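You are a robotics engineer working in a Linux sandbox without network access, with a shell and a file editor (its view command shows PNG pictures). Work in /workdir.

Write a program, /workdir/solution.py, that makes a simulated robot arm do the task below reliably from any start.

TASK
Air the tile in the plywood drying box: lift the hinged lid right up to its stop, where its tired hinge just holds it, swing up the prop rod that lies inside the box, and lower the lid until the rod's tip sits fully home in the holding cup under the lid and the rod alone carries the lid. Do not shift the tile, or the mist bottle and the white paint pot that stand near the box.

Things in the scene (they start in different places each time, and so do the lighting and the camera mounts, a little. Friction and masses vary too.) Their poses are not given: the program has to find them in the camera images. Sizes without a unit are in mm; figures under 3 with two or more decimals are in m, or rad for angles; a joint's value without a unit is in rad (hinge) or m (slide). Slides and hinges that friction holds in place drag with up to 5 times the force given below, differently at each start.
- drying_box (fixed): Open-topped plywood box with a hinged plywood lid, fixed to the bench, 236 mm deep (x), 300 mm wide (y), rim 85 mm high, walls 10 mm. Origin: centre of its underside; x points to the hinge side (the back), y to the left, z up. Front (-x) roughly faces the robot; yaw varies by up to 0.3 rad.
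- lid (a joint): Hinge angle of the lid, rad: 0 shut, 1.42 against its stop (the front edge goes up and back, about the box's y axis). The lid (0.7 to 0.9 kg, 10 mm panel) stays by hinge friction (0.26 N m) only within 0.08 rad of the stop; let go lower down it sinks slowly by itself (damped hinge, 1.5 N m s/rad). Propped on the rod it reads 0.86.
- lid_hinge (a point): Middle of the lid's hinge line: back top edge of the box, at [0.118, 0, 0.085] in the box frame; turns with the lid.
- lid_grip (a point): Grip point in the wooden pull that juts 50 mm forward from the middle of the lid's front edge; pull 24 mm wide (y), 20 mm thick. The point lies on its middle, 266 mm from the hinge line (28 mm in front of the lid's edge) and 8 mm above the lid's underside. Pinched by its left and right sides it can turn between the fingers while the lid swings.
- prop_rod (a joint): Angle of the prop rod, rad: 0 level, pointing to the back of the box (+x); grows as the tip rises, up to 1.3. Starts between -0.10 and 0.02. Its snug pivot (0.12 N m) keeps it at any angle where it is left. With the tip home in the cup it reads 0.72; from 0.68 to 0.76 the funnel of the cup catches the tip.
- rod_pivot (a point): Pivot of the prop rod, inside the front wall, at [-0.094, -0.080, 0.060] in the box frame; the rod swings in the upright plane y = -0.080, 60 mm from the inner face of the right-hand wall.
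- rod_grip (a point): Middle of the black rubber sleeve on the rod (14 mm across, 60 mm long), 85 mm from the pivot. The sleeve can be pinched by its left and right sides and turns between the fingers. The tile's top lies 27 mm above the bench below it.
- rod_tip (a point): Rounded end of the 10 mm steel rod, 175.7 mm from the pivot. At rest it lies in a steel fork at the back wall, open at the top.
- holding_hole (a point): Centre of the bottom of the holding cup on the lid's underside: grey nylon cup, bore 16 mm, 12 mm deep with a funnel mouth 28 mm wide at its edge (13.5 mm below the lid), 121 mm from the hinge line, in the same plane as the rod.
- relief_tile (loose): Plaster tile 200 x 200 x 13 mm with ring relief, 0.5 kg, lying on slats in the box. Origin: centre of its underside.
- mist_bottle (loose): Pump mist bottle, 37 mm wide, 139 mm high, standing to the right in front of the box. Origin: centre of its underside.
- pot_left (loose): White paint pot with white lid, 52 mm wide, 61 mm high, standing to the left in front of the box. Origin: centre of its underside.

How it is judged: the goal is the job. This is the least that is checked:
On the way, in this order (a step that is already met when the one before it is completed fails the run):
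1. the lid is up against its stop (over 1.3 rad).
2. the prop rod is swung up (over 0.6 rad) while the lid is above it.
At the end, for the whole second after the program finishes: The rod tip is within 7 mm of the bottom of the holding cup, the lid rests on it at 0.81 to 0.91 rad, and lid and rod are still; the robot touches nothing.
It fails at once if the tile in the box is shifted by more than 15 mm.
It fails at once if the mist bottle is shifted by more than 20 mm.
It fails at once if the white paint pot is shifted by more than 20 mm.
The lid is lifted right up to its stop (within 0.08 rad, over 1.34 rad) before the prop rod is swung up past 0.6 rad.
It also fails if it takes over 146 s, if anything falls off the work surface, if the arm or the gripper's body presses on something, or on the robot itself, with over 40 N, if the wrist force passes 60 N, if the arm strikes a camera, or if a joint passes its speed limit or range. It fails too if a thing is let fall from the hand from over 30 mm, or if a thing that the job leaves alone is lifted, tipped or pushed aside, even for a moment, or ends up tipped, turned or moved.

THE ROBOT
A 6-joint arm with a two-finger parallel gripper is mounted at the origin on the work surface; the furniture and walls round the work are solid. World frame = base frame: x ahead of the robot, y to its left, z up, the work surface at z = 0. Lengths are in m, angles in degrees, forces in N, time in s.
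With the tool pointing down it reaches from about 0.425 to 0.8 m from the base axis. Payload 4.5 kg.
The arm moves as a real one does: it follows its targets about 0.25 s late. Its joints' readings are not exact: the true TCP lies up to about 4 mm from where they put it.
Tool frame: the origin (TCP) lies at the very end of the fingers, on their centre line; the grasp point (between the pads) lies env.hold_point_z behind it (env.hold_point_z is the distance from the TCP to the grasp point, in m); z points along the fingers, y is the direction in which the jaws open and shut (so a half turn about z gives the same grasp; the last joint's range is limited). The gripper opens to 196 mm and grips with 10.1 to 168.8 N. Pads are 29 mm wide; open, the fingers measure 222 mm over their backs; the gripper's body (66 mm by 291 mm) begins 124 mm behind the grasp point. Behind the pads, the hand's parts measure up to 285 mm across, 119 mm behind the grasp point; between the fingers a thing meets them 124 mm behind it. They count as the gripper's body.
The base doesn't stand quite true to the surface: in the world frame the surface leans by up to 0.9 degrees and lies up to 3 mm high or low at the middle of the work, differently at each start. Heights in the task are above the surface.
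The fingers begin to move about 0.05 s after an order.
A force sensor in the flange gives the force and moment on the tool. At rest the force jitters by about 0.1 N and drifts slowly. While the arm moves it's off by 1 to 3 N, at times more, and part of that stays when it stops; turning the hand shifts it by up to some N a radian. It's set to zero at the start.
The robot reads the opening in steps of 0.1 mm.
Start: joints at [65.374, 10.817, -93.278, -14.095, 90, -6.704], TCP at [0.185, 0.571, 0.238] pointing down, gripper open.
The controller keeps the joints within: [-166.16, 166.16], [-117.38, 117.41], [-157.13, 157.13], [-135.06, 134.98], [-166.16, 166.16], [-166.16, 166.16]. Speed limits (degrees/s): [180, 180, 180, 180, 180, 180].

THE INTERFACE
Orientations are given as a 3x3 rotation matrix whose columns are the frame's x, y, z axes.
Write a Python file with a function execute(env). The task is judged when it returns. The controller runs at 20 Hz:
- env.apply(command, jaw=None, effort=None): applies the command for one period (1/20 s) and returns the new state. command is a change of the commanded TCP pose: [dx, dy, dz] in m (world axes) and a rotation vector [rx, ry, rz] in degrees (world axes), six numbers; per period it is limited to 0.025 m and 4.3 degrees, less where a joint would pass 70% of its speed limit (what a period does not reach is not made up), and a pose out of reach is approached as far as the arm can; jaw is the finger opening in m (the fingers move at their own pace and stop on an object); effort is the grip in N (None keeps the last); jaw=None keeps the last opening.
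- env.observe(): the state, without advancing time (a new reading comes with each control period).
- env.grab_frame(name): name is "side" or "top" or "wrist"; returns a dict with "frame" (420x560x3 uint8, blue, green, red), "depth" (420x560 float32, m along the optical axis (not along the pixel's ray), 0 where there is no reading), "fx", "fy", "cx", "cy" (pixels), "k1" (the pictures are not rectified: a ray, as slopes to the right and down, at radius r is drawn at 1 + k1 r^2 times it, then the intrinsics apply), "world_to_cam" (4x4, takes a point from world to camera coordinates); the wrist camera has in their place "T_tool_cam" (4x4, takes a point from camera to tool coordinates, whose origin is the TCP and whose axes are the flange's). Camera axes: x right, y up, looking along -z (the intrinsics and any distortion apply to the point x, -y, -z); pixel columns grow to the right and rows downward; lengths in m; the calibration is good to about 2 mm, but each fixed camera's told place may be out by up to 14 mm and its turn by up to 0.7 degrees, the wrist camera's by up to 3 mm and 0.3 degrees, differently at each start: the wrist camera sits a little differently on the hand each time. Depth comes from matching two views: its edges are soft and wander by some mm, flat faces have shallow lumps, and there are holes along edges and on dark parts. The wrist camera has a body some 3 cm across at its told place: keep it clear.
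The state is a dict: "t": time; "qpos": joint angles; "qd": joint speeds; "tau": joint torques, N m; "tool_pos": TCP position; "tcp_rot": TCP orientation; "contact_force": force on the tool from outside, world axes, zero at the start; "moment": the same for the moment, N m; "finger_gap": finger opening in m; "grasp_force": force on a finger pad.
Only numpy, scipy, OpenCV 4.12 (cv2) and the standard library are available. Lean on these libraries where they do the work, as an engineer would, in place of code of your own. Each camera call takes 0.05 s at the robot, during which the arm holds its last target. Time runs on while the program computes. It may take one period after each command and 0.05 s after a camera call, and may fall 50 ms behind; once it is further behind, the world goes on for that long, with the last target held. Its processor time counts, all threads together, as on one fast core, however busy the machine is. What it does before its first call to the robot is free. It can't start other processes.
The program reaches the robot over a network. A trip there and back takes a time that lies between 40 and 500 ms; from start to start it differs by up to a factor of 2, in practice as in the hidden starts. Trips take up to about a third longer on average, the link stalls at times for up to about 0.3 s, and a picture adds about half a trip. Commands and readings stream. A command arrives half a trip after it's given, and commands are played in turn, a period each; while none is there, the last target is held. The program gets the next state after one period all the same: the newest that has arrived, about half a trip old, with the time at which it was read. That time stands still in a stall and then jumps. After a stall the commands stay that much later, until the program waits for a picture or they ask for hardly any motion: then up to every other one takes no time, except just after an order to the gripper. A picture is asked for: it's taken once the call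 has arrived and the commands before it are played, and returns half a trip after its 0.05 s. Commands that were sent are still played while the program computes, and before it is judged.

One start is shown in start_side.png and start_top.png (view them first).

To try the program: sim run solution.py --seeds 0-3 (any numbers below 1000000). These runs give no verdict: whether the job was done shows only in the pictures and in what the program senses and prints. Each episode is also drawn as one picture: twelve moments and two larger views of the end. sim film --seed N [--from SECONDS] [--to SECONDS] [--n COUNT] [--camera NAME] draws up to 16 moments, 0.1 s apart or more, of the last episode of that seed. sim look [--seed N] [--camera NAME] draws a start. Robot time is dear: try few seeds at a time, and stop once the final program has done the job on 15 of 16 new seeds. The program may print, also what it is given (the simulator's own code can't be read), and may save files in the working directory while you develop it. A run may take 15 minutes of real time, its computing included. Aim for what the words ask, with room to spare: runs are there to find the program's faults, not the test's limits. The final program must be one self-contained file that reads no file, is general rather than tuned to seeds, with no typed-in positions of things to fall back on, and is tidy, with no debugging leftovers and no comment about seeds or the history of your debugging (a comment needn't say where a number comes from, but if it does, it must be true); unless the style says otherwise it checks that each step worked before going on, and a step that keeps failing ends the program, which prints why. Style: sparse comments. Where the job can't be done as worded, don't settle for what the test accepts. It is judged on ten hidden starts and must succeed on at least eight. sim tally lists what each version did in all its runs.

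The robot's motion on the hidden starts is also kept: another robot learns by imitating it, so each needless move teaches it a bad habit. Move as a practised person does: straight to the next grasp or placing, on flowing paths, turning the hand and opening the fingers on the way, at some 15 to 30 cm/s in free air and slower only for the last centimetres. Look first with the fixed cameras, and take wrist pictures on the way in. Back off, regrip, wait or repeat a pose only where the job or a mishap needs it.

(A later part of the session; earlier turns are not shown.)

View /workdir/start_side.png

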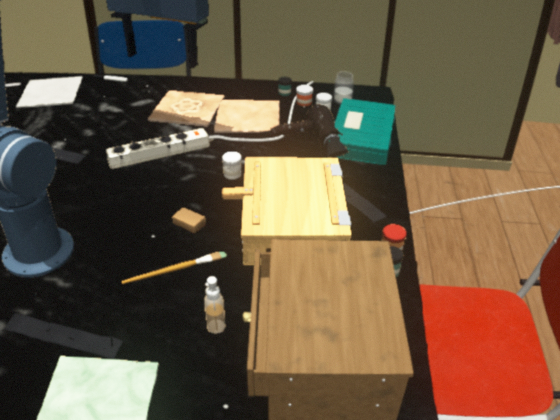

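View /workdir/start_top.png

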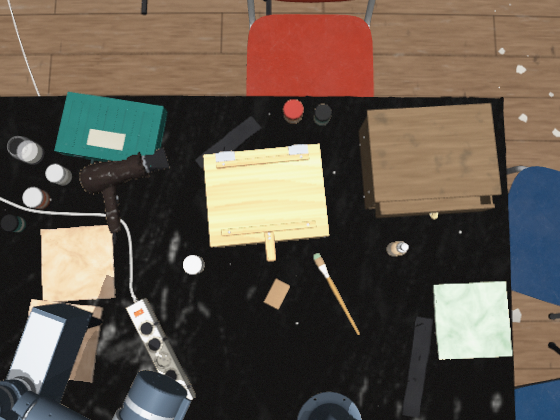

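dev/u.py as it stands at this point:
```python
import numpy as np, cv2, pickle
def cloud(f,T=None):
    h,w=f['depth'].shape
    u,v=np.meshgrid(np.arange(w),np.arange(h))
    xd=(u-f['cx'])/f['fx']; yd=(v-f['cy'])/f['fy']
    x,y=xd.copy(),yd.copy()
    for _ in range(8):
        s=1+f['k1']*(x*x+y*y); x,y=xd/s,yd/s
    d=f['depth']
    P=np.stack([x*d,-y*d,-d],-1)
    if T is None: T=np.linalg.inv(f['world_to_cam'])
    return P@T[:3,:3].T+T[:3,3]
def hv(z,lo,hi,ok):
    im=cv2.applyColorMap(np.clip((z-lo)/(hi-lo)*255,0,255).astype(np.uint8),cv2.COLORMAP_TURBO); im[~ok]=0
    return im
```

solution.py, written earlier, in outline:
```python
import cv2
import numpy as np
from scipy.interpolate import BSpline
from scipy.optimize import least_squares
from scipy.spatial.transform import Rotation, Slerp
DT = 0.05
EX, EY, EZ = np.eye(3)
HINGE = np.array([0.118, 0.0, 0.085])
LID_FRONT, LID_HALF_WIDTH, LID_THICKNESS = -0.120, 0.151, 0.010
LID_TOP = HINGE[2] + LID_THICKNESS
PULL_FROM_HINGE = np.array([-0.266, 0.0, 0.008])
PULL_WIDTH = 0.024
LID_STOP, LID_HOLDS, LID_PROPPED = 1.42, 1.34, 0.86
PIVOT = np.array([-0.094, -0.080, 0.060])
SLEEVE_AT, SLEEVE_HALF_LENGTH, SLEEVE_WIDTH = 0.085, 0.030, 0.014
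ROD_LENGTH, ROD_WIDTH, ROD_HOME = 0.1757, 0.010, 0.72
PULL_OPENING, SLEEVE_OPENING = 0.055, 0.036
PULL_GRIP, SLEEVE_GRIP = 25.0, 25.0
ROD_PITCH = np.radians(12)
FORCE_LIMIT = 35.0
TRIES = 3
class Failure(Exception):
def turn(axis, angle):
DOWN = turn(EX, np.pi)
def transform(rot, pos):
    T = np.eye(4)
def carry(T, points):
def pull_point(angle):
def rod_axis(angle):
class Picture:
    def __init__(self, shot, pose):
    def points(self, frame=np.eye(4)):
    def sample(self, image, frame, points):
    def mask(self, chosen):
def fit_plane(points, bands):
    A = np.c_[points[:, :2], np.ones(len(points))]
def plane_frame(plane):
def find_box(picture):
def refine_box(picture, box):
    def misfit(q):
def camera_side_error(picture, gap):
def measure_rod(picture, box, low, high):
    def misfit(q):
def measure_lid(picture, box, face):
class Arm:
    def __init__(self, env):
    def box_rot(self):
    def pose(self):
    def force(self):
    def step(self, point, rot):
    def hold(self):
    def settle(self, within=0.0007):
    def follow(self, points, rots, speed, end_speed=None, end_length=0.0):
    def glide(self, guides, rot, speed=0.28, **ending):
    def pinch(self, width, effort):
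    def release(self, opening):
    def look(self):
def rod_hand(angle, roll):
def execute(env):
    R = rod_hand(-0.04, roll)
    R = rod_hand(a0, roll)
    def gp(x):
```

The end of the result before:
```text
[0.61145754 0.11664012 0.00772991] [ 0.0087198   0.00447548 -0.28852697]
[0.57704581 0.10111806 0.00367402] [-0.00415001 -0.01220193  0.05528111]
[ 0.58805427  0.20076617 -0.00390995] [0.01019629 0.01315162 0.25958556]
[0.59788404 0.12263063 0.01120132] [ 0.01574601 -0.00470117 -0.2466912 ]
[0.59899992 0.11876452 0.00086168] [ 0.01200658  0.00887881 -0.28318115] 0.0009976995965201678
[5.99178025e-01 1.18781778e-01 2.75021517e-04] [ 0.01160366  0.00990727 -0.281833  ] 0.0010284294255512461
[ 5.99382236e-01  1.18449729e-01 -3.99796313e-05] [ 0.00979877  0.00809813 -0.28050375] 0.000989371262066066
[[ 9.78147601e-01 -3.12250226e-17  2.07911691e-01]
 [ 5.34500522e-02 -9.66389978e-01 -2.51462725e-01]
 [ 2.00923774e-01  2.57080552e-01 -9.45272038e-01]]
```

```bash
cd /workdir/dev; cat > run.sh <<'E'
cd /workdir/dev; cat ../solution.py wrap.py > logged.py; sim run logged.py --seeds $1
E
cat > show.py <<'E'
import sys,pickle; sys.path.insert(0,'..')
from solution import *
from u import hv
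np.set_printoptions(suppress=True,linewidth=200)
d=pickle.load(open(f'r{sys.argv[1]}.pkl','rb'))
st=int(sys.argv[2]) if len(sys.argv)>2 else 3
for s,c,jaw,f0,B,tcp in d['log'][::st]:
    if jaw!=0 and s['grasp_force']<1: continue
    g=carry(np.linalg.inv(B),s['tool_pos']-s['tcp_rot'][:,2]*.0115)
    F=(s['contact_force']-f0)@B[:3,:3]
    if g[1]>-.04: q=g-HINGE;a=np.arctan2(q[2],-q[0])-.03; t=np.array([np.sin(a),0,np.cos(a)]);r=np.array([-np.cos(a),0,np.sin(a)])
    else: q=g-PIVOT;a=np.arctan2(q[2],q[0]);r=rod_axis(a);t=rod_axis(a+np.pi/2)
    print(f"{s['t']:.2f} a={a:.3f} R={np.hypot(q[0],q[2])*1000:.1f} y={q[1]*1000:.1f} Ft={F@t:.1f} Fr={F@r:.1f} Fy={F[1]:.1f} gap={s['finger_gap']*1000:.1f} gf={s['grasp_force']:.1f}",s['qpos'].round(0))
r=[np.vstack([f['frame'],hv(f['depth'],.15,.5,f['depth']>0)]) for n,f,*_ in d['pics'][1:]]
while len(r)%4: r.append(r[0]*0)
cv2.imwrite('a.png',np.vstack([np.hstack(r[i:i+4]) for i in range(0,len(r),4)]))
E
bash run.sh 1; python3 show.py 0
```

```text
seed 1: ran (38.67 s, 0.6 s of it while the program computed)
  peaks (forces smoothed over 0.04 s; joint_speed as a share of its limit): {'wrist_N': 47.71, 'joint_speed': 0.54}
  printed:
    [[ 9.61872264e-01 -2.72672829e-01  2.12432648e-02  5.92804369e-01]
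     [ 2.72747714e-01  9.62085368e-01 -6.55408628e-04  1.86516113e-01]
     [-2.02591221e-02  6.42447130e-03  9.99774122e-01 -3.08830765e-03]
     [ 0.00000000e+00  0.00000000e+00  0.00000000e+00  1.00000000e+00]] -0.0018281588410154377
    pinch True 6.975
    True
    rod [-0.03506403 -0.00110202] lid 1.3875564189625629
    pinch True 18.5583
    True
    rod [ 7.05192465e-01 -5.46264661e-04] lid 0.8784503291223463
    rod [ 7.07168436e-01 -2.41375662e-04] lid 1.38569665872319
    pinch True 29.2
    True
    lid 0.854066389378233
    saved 0
seed 1 drawn, picture: /workdir/dev/pics/film_6_1.png
1 run
6.38 a=0.004 R=266.0 y=0.1 Ft=-0.2 Fr=0.3 Fy=0.3 gap=55.0 gf=0.0 [   9.    7. -131.  -47.   90.   -7.]
6.53 a=0.003 R=266.0 y=0.1 Ft=-0.1 Fr=-0.4 Fy=-0.5 gap=55.0 gf=0.0 [   9.    7. -131.  -47.   90.   -7.]
6.67 a=0.002 R=266.0 y=0.1 Ft=-0.1 Fr=-0.5 Fy=-0.2 gap=55.0 gf=0.0 [   9.    7. -131.  -47.   90.   -7.]
6.83 a=0.002 R=266.0 y=0.1 Ft=0.4 Fr=-0.5 Fy=0.0 gap=46.0 gf=0.0 [   9.    7. -131.  -47.   90.   -7.]
6.97 a=0.002 R=266.0 y=-0.3 Ft=-0.4 Fr=-1.0 Fy=0.1 gap=23.9 gf=25.0 [   9.    7. -131.  -47.   90.   -7.]
7.12 a=0.002 R=266.1 y=-0.3 Ft=0.1 Fr=-1.3 Fy=-0.0 gap=23.9 gf=25.0 [   9.    7. -131.  -47.   90.   -7.]
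7.27 a=0.002 R=266.0 y=-0.3 Ft=-0.0 Fr=-1.3 Fy=-0.1 gap=23.9 gf=25.0 [   9.    7. -131.  -47.   90.   -7.]
7.42 a=0.002 R=266.0 y=-0.3 Ft=-0.3 Fr=-0.9 Fy=-0.1 gap=23.9 gf=25.0 [   9.    7. -131.  -47.   90.   -7.]
7.58 a=0.002 R=266.1 y=-0.2 Ft=-5.3 Fr=-8.5 Fy=-0.7 gap=23.9 gf=25.0 [   9.    7. -131.  -47.   90.   -7.]
7.72 a=0.016 R=266.2 y=-0.2 Ft=-8.7 Fr=-12.2 Fy=-1.4 gap=23.9 gf=25.0 [   9.    6. -131.  -46.   90.   -7.]
7.88 a=0.058 R=266.6 y=-0.2 Ft=-10.4 Fr=-7.9 Fy=0.1 gap=23.9 gf=25.0 [   9.    5. -129.  -43.   90.   -7.]
8.03 a=0.123 R=266.8 y=-0.2 Ft=-9.8 Fr=-2.0 Fy=3.1 gap=23.9 gf=25.0 [   9.    3. -127.  -39.   90.   -7.]
8.18 a=0.199 R=266.7 y=-0.1 Ft=-9.6 Fr=1.7 Fy=2.0 gap=23.9 gf=25.0 [   9.    1. -124.  -34.   90.   -7.]
8.32 a=0.279 R=266.4 y=-0.1 Ft=-10.0 Fr=4.6 Fy=3.3 gap=23.9 gf=25.0 [   9.    0. -121.  -29.   90.   -6.]
8.47 a=0.362 R=266.0 y=-0.1 Ft=-10.3 Fr=5.1 Fy=3.0 gap=23.9 gf=25.0 [   9.   -0. -117.  -25.   90.   -6.]
8.62 a=0.450 R=265.6 y=-0.1 Ft=-9.0 Fr=2.2 Fy=3.8 gap=23.9 gf=25.0 [  10.    0. -112.  -21.   90.   -6.]
8.78 a=0.536 R=265.3 y=-0.1 Ft=-9.5 Fr=2.6 Fy=2.8 gap=23.9 gf=25.0 [  10.    1. -108.  -17.   90.   -6.]
8.93 a=0.621 R=265.1 y=-0.1 Ft=-10.3 Fr=3.6 Fy=3.5 gap=23.9 gf=25.0 [  10.    2. -103.  -14.   90.   -6.]
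9.07 a=0.704 R=264.9 y=-0.1 Ft=-9.7 Fr=3.4 Fy=2.2 gap=23.9 gf=25.0 [ 10.   4. -98. -10.  90.  -6.]
9.23 a=0.792 R=264.8 y=-0.2 Ft=-7.9 Fr=3.6 Fy=2.7 gap=23.9 gf=25.0 [ 10.   6. -93.  -7.  90.  -6.]
9.38 a=0.872 R=264.7 y=-0.3 Ft=-9.6 Fr=4.6 Fy=1.4 gap=23.9 gf=25.0 [ 10.   8. -88.  -4.  90.  -6.]
9.53 a=0.958 R=264.7 y=-0.3 Ft=-9.1 Fr=4.3 Fy=2.9 gap=23.9 gf=25.0 [ 10.  11. -82.  -2.  90.  -5.]
9.68 a=1.044 R=264.8 y=-0.4 Ft=-7.5 Fr=3.5 Fy=1.8 gap=23.9 gf=25.0 [ 11.  14. -77.   1.  90.  -5.]
9.82 a=1.129 R=265.0 y=-0.5 Ft=-6.2 Fr=4.8 Fy=1.5 gap=23.9 gf=25.0 [ 11.  17. -71.   4.  90.  -5.]
9.97 a=1.210 R=265.3 y=-0.6 Ft=-7.1 Fr=4.5 Fy=1.5 gap=23.9 gf=25.0 [ 11.  20. -65.   6.  90.  -5.]
10.13 a=1.280 R=265.6 y=-0.7 Ft=-4.5 Fr=5.2 Fy=0.1 gap=23.9 gf=25.0 [ 11.  23. -59.   9.  90.  -5.]
10.28 a=1.324 R=265.9 y=-0.8 Ft=-4.6 Fr=5.1 Fy=-0.7 gap=23.9 gf=25.0 [ 11.  25. -55.  10.  90.  -5.]
10.43 a=1.356 R=266.0 y=-0.8 Ft=-4.3 Fr=5.1 Fy=0.3 gap=23.9 gf=25.0 [ 11.  27. -53.  11.  90.  -5.]
10.57 a=1.382 R=266.2 y=-0.9 Ft=-4.5 Fr=4.1 Fy=0.0 gap=23.9 gf=25.0 [ 11.  28. -50.  12.  90.  -5.]
10.72 a=1.404 R=266.4 y=-0.9 Ft=-4.0 Fr=4.7 Fy=-0.6 gap=23.9 gf=25.0 [ 11.  30. -48.  13.  90.  -5.]
10.88 a=1.420 R=266.4 y=-0.9 Ft=-3.0 Fr=5.2 Fy=-1.1 gap=23.9 gf=25.0 [ 11.  30. -47.  14.  90.  -5.]
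11.03 a=1.427 R=266.5 y=-1.0 Ft=-3.1 Fr=4.8 Fy=-2.7 gap=23.9 gf=25.0 [ 11.  31. -46.  14.  90.  -5.]
11.18 a=1.430 R=266.5 y=-0.9 Ft=-3.1 Fr=4.5 Fy=-3.2 gap=23.9 gf=25.0 [ 11.  31. -46.  14.  90.  -5.]
11.32 a=1.430 R=266.5 y=-0.9 Ft=-3.2 Fr=4.5 Fy=-3.6 gap=23.9 gf=25.0 [ 11.  31. -46.  14.  90.  -5.]
11.47 a=1.430 R=266.5 y=-0.9 Ft=-3.4 Fr=4.5 Fy=-3.6 gap=23.9 gf=25.0 [ 11.  31. -46.  14.  90.  -5.]
11.62 a=1.430 R=266.5 y=-0.9 Ft=-3.3 Fr=4.3 Fy=-3.5 gap=23.9 gf=25.0 [ 11.  31. -46.  14.  90.  -5.]
11.78 a=1.430 R=266.5 y=-0.9 Ft=-2.8 Fr=4.4 Fy=-3.3 gap=23.9 gf=25.0 [ 11.  31. -46.  14.  90.  -5.]
11.93 a=1.430 R=266.5 y=-0.9 Ft=-3.0 Fr=4.4 Fy=-3.5 gap=23.9 gf=25.0 [ 11.  31. -46.  14.  90.  -5.]
12.07 a=1.430 R=266.5 y=-0.9 Ft=-3.1 Fr=4.3 Fy=-3.5 gap=23.9 gf=25.0 [ 11.  31. -46.  14.  90.  -5.]
12.23 a=1.430 R=266.5 y=-0.9 Ft=-3.2 Fr=4.4 Fy=-3.5 gap=23.9 gf=25.0 [ 11.  31. -46.  14.  90.  -5.]
12.38 a=1.430 R=266.5 y=-0.9 Ft=-3.0 Fr=4.3 Fy=-3.6 gap=23.9 gf=25.0 [ 11.  31. -46.  14.  90.  -5.]
12.53 a=1.430 R=266.6 y=-0.9 Ft=-3.0 Fr=4.5 Fy=-3.6 gap=23.9 gf=25.0 [ 11.  31. -46.  14.  90.  -5.]
12.68 a=1.430 R=266.6 y=-0.9 Ft=-2.7 Fr=4.5 Fy=-3.5 gap=23.9 gf=25.0 [ 11.  31. -46.  14.  90.  -5.]
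18.00 a=-0.001 R=84.4 y=-0.3 Ft=0.2 Fr=-0.5 Fy=0.2 gap=36.0 gf=0.0 [  10.   33. -123.  -78.   77.  -10.]
18.16 a=-0.006 R=84.6 y=-0.4 Ft=0.1 Fr=-0.6 Fy=-0.4 gap=36.0 gf=0.0 [  10.   33. -123.  -78.   77.  -10.]
18.31 a=-0.007 R=84.6 y=-0.5 Ft=0.2 Fr=-0.6 Fy=-0.6 gap=36.0 gf=0.0 [  10.   33. -123.  -78.   77.  -10.]
18.46 a=-0.008 R=84.6 y=-0.5 Ft=0.5 Fr=-0.8 Fy=-0.6 gap=27.0 gf=0.0 [  10.   33. -123.  -78.   77.  -10.]
18.62 a=-0.007 R=84.6 y=-0.9 Ft=0.0 Fr=-0.1 Fy=-1.7 gap=13.7 gf=25.0 [  10.   33. -123.  -78.   77.  -10.]
18.76 a=-0.007 R=84.6 y=-0.9 Ft=0.1 Fr=-0.5 Fy=-2.1 gap=13.7 gf=25.0 [  10.   33. -123.  -78.   77.  -10.]
18.91 a=-0.007 R=84.6 y=-0.9 Ft=0.0 Fr=-0.4 Fy=-2.0 gap=13.7 gf=25.0 [  10.   33. -123.  -78.   77.  -10.]
19.06 a=-0.007 R=84.6 y=-0.9 Ft=0.2 Fr=-0.4 Fy=-1.7 gap=13.7 gf=25.0 [  10.   33. -123.  -78.   77.  -10.]
19.21 a=-0.006 R=84.6 y=-0.9 Ft=-8.2 Fr=8.4 Fy=-3.8 gap=13.7 gf=25.0 [  10.   33. -123.  -78.   77.  -10.]
19.36 a=0.045 R=84.5 y=-0.9 Ft=-11.9 Fr=10.9 Fy=-4.3 gap=13.7 gf=25.0 [  10.   32. -122.  -77.   77.   -9.]
19.51 a=0.142 R=84.4 y=-0.7 Ft=-11.2 Fr=8.1 Fy=-3.0 gap=13.7 gf=25.0 [  10.   30. -122.  -75.   77.   -7.]
19.66 a=0.256 R=84.4 y=-0.6 Ft=-10.2 Fr=4.4 Fy=-3.4 gap=13.7 gf=25.0 [  10.   29. -122.  -73.   77.   -5.]
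19.81 a=0.374 R=84.5 y=-0.5 Ft=-11.1 Fr=2.5 Fy=-3.9 gap=13.7 gf=25.0 [  10.   27. -122.  -71.   77.   -4.]
19.96 a=0.492 R=84.7 y=-0.4 Ft=-10.5 Fr=-0.5 Fy=-1.6 gap=13.7 gf=25.0 [  10.   25. -122.  -69.   77.   -2.]
20.11 a=0.607 R=84.9 y=-0.3 Ft=-10.7 Fr=-2.3 Fy=-1.0 gap=13.7 gf=25.0 [   9.   23. -122.  -67.   78.   -1.]
20.26 a=0.688 R=85.2 y=-0.2 Ft=-10.2 Fr=-4.1 Fy=-0.6 gap=13.7 gf=25.0 [   9.   22. -123.  -66.   78.   -0.]
20.41 a=0.722 R=85.3 y=-0.2 Ft=-10.2 Fr=-5.7 Fy=0.3 gap=13.7 gf=25.0 [   9.   21. -123.  -65.   79.    0.]
20.56 a=0.734 R=85.3 y=-0.1 Ft=-9.8 Fr=-7.1 Fy=-0.1 gap=13.7 gf=25.0 [   9.   21. -123.  -65.   79.    0.]
20.71 a=0.738 R=85.4 y=-0.1 Ft=-9.7 Fr=-8.1 Fy=0.3 gap=13.7 gf=25.0 [   9.   21. -123.  -65.   79.    0.]
20.86 a=0.739 R=85.4 y=-0.2 Ft=-9.7 Fr=-9.9 Fy=0.6 gap=13.7 gf=25.0 [   9.   21. -123.  -65.   79.    0.]
21.01 a=0.739 R=85.4 y=-0.2 Ft=-9.7 Fr=-11.2 Fy=1.4 gap=13.7 gf=25.0 [   9.   21. -123.  -65.   79.    0.]
21.16 a=0.740 R=85.4 y=-0.2 Ft=-9.5 Fr=-12.3 Fy=1.6 gap=13.7 gf=25.0 [   9.   21. -123.  -65.   79.    0.]
21.31 a=0.740 R=85.4 y=-0.2 Ft=-9.4 Fr=-13.0 Fy=1.9 gap=13.7 gf=25.0 [   9.   21. -123.  -65.   79.    0.]
21.46 a=0.740 R=85.4 y=-0.2 Ft=-9.1 Fr=-13.9 Fy=2.7 gap=13.7 gf=25.0 [   9.   21. -123.  -65.   79.    0.]
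21.61 a=0.740 R=85.5 y=-0.2 Ft=-8.9 Fr=-14.3 Fy=2.7 gap=13.7 gf=25.0 [   9.   21. -123.  -65.   79.    0.]
22.63 a=0.740 R=85.5 y=-0.2 Ft=-9.1 Fr=-14.7 Fy=2.8 gap=13.7 gf=25.0 [   9.   21. -123.  -65.   79.    0.]
22.79 a=0.740 R=85.4 y=-0.2 Ft=-9.3 Fr=-14.4 Fy=2.8 gap=13.7 gf=25.0 [   9.   21. -123.  -65.   79.    0.]
22.94 a=0.740 R=85.4 y=-0.2 Ft=-9.4 Fr=-14.6 Fy=3.1 gap=13.7 gf=25.0 [   9.   21. -123.  -65.   79.    0.]
28.54 a=1.417 R=267.1 y=-0.0 Ft=-0.6 Fr=-0.3 Fy=-0.1 gap=55.0 gf=0.0 [ 11.  30. -47.  14.  90.  -4.]
28.69 a=1.420 R=266.8 y=-0.1 Ft=-0.6 Fr=-0.6 Fy=0.4 gap=55.0 gf=0.0 [ 11.  30. -47.  14.  90.  -4.]
28.83 a=1.420 R=266.6 y=0.0 Ft=-0.4 Fr=-0.9 Fy=0.6 gap=55.0 gf=0.0 [ 11.  30. -47.  14.  90.  -4.]
28.99 a=1.420 R=266.6 y=0.1 Ft=-0.3 Fr=-1.0 Fy=0.7 gap=54.2 gf=0.0 [ 11.  30. -47.  14.  90.  -4.]
29.14 a=1.421 R=266.5 y=0.1 Ft=-0.2 Fr=-1.0 Fy=0.7 gap=27.4 gf=0.0 [ 11.  30. -47.  14.  90.  -4.]
29.28 a=1.420 R=266.5 y=-0.9 Ft=-0.7 Fr=-0.7 Fy=-4.1 gap=23.9 gf=25.0 [ 11.  30. -47.  14.  90.  -5.]
29.44 a=1.420 R=266.5 y=-0.9 Ft=-1.0 Fr=-0.6 Fy=-4.2 gap=23.9 gf=25.0 [ 11.  30. -47.  14.  90.  -4.]
29.59 a=1.420 R=266.5 y=-0.9 Ft=-0.9 Fr=-0.4 Fy=-4.4 gap=23.9 gf=25.0 [ 11.  30. -47.  14.  90.  -5.]
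29.74 a=1.420 R=266.5 y=-0.9 Ft=-1.0 Fr=-0.6 Fy=-4.1 gap=23.9 gf=25.0 [ 11.  30. -47.  14.  90.  -5.]
29.89 a=1.415 R=266.5 y=-0.9 Ft=4.2 Fr=2.1 Fy=-6.2 gap=23.9 gf=25.0 [ 11.  30. -47.  14.  90.  -5.]
30.05 a=1.381 R=266.2 y=-0.8 Ft=4.4 Fr=1.3 Fy=-5.4 gap=23.9 gf=25.0 [ 11.  28. -51.  12.  90.  -5.]
30.18 a=1.333 R=265.9 y=-0.8 Ft=4.3 Fr=-2.3 Fy=-4.3 gap=23.9 gf=25.0 [ 11.  26. -55.  10.  90.  -5.]
30.35 a=1.263 R=265.6 y=-0.6 Ft=5.9 Fr=-4.0 Fy=-5.4 gap=23.9 gf=25.0 [ 11.  22. -61.   8.  90.  -5.]
30.49 a=1.201 R=265.4 y=-0.6 Ft=5.4 Fr=-6.6 Fy=-4.6 gap=23.9 gf=25.0 [ 11.  20. -66.   6.  90.  -5.]
30.64 a=1.135 R=265.2 y=-0.5 Ft=4.0 Fr=-5.9 Fy=-3.8 gap=23.9 gf=25.0 [ 11.  17. -70.   4.  90.  -5.]
30.79 a=1.076 R=265.1 y=-0.4 Ft=2.8 Fr=-6.1 Fy=-5.3 gap=23.9 gf=25.0 [ 11.  15. -75.   2.  90.  -5.]
30.93 a=1.034 R=265.1 y=-0.4 Ft=2.2 Fr=-9.1 Fy=-4.9 gap=23.9 gf=25.0 [ 11.  13. -78.   1.  90.  -5.]
31.09 a=1.003 R=265.1 y=-0.3 Ft=2.1 Fr=-9.4 Fy=-3.9 gap=23.9 gf=25.0 [ 11.  12. -80.  -0.  90.  -5.]
31.25 a=0.982 R=265.1 y=-0.3 Ft=2.1 Fr=-9.1 Fy=-4.0 gap=23.9 gf=25.0 [ 11.  11. -81.  -1.  90.  -5.]
31.40 a=0.964 R=265.1 y=-0.3 Ft=1.8 Fr=-9.0 Fy=-4.3 gap=23.9 gf=25.0 [ 11.  11. -82.  -2.  90.  -5.]
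31.54 a=0.948 R=265.2 y=-0.3 Ft=1.6 Fr=-9.8 Fy=-4.1 gap=23.9 gf=25.0 [ 11.  10. -83.  -2.  90.  -5.]
31.68 a=0.933 R=265.2 y=-0.3 Ft=0.8 Fr=-10.3 Fy=-3.9 gap=23.9 gf=25.0 [ 10.  10. -84.  -3.  90.  -5.]
31.84 a=0.915 R=265.2 y=-0.2 Ft=1.7 Fr=-9.2 Fy=-4.1 gap=23.9 gf=25.0 [ 10.   9. -86.  -3.  90.  -5.]
32.00 a=0.898 R=265.2 y=-0.2 Ft=1.5 Fr=-9.6 Fy=-3.9 gap=23.9 gf=25.0 [ 10.   8. -87.  -4.  90.  -5.]
32.14 a=0.882 R=265.3 y=-0.2 Ft=1.1 Fr=-10.6 Fy=-3.9 gap=23.9 gf=25.0 [ 10.   8. -88.  -5.  90.  -5.]
32.29 a=0.874 R=265.3 y=-0.2 Ft=14.0 Fr=-24.7 Fy=-4.9 gap=23.9 gf=25.0 [ 10.   8. -89.  -5.  90.  -5.]
32.44 a=0.871 R=265.3 y=-0.2 Ft=22.4 Fr=-34.9 Fy=-4.4 gap=23.9 gf=25.0 [ 10.   7. -89.  -6.  90.  -6.]
32.60 a=0.870 R=265.4 y=-0.2 Ft=25.0 Fr=-38.0 Fy=-4.7 gap=23.9 gf=25.0 [ 10.   7. -90.  -6.  90.  -6.]
32.73 a=0.870 R=265.4 y=-0.2 Ft=25.8 Fr=-38.4 Fy=-4.9 gap=23.9 gf=25.0 [ 10.   7. -90.  -6.  90.  -6.]
32.89 a=0.870 R=265.4 y=-0.2 Ft=26.5 Fr=-38.7 Fy=-4.5 gap=23.9 gf=25.0 [ 10.   7. -90.  -6.  90.  -6.]
33.04 a=0.870 R=265.3 y=-0.2 Ft=26.2 Fr=-39.0 Fy=-4.8 gap=23.9 gf=25.0 [ 10.   7. -90.  -6.  90.  -6.]
33.20 a=0.870 R=265.4 y=-0.2 Ft=26.4 Fr=-38.7 Fy=-4.8 gap=23.9 gf=25.0 [ 10.   7. -90.  -6.  90.  -6.]
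33.34 a=0.870 R=265.4 y=-0.2 Ft=26.5 Fr=-38.6 Fy=-4.5 gap=23.9 gf=25.0 [ 10.   7. -90.  -6.  90.  -6.]
33.49 a=0.870 R=265.4 y=-0.2 Ft=26.3 Fr=-38.8 Fy=-4.6 gap=23.9 gf=25.0 [ 10.   7. -90.  -6.  90.  -6.]
33.64 a=0.870 R=265.4 y=-0.2 Ft=26.4 Fr=-38.5 Fy=-4.7 gap=23.9 gf=25.0 [ 10.   7. -90.  -6.  90.  -6.]
33.80 a=0.870 R=265.4 y=-0.2 Ft=26.6 Fr=-38.8 Fy=-4.7 gap=23.9 gf=25.0 [ 10.   7. -90.  -6.  90.  -6.]
33.94 a=0.870 R=265.4 y=-0.2 Ft=26.1 Fr=-39.0 Fy=-4.4 gap=23.9 gf=25.0 [ 10.   7. -90.  -6.  90.  -6.]
34.09 a=0.870 R=265.4 y=-0.2 Ft=26.2 Fr=-38.6 Fy=-4.8 gap=23.9 gf=25.0 [ 10.   7. -90.  -6.  90.  -6.]
34.24 a=0.870 R=265.4 y=-0.2 Ft=26.3 Fr=-38.6 Fy=-4.6 gap=23.9 gf=25.0 [ 10.   7. -90.  -6.  90.  -6.]
```

View /workdir/dev/a.png

View /workdir/dev/pics/film_6_1.png

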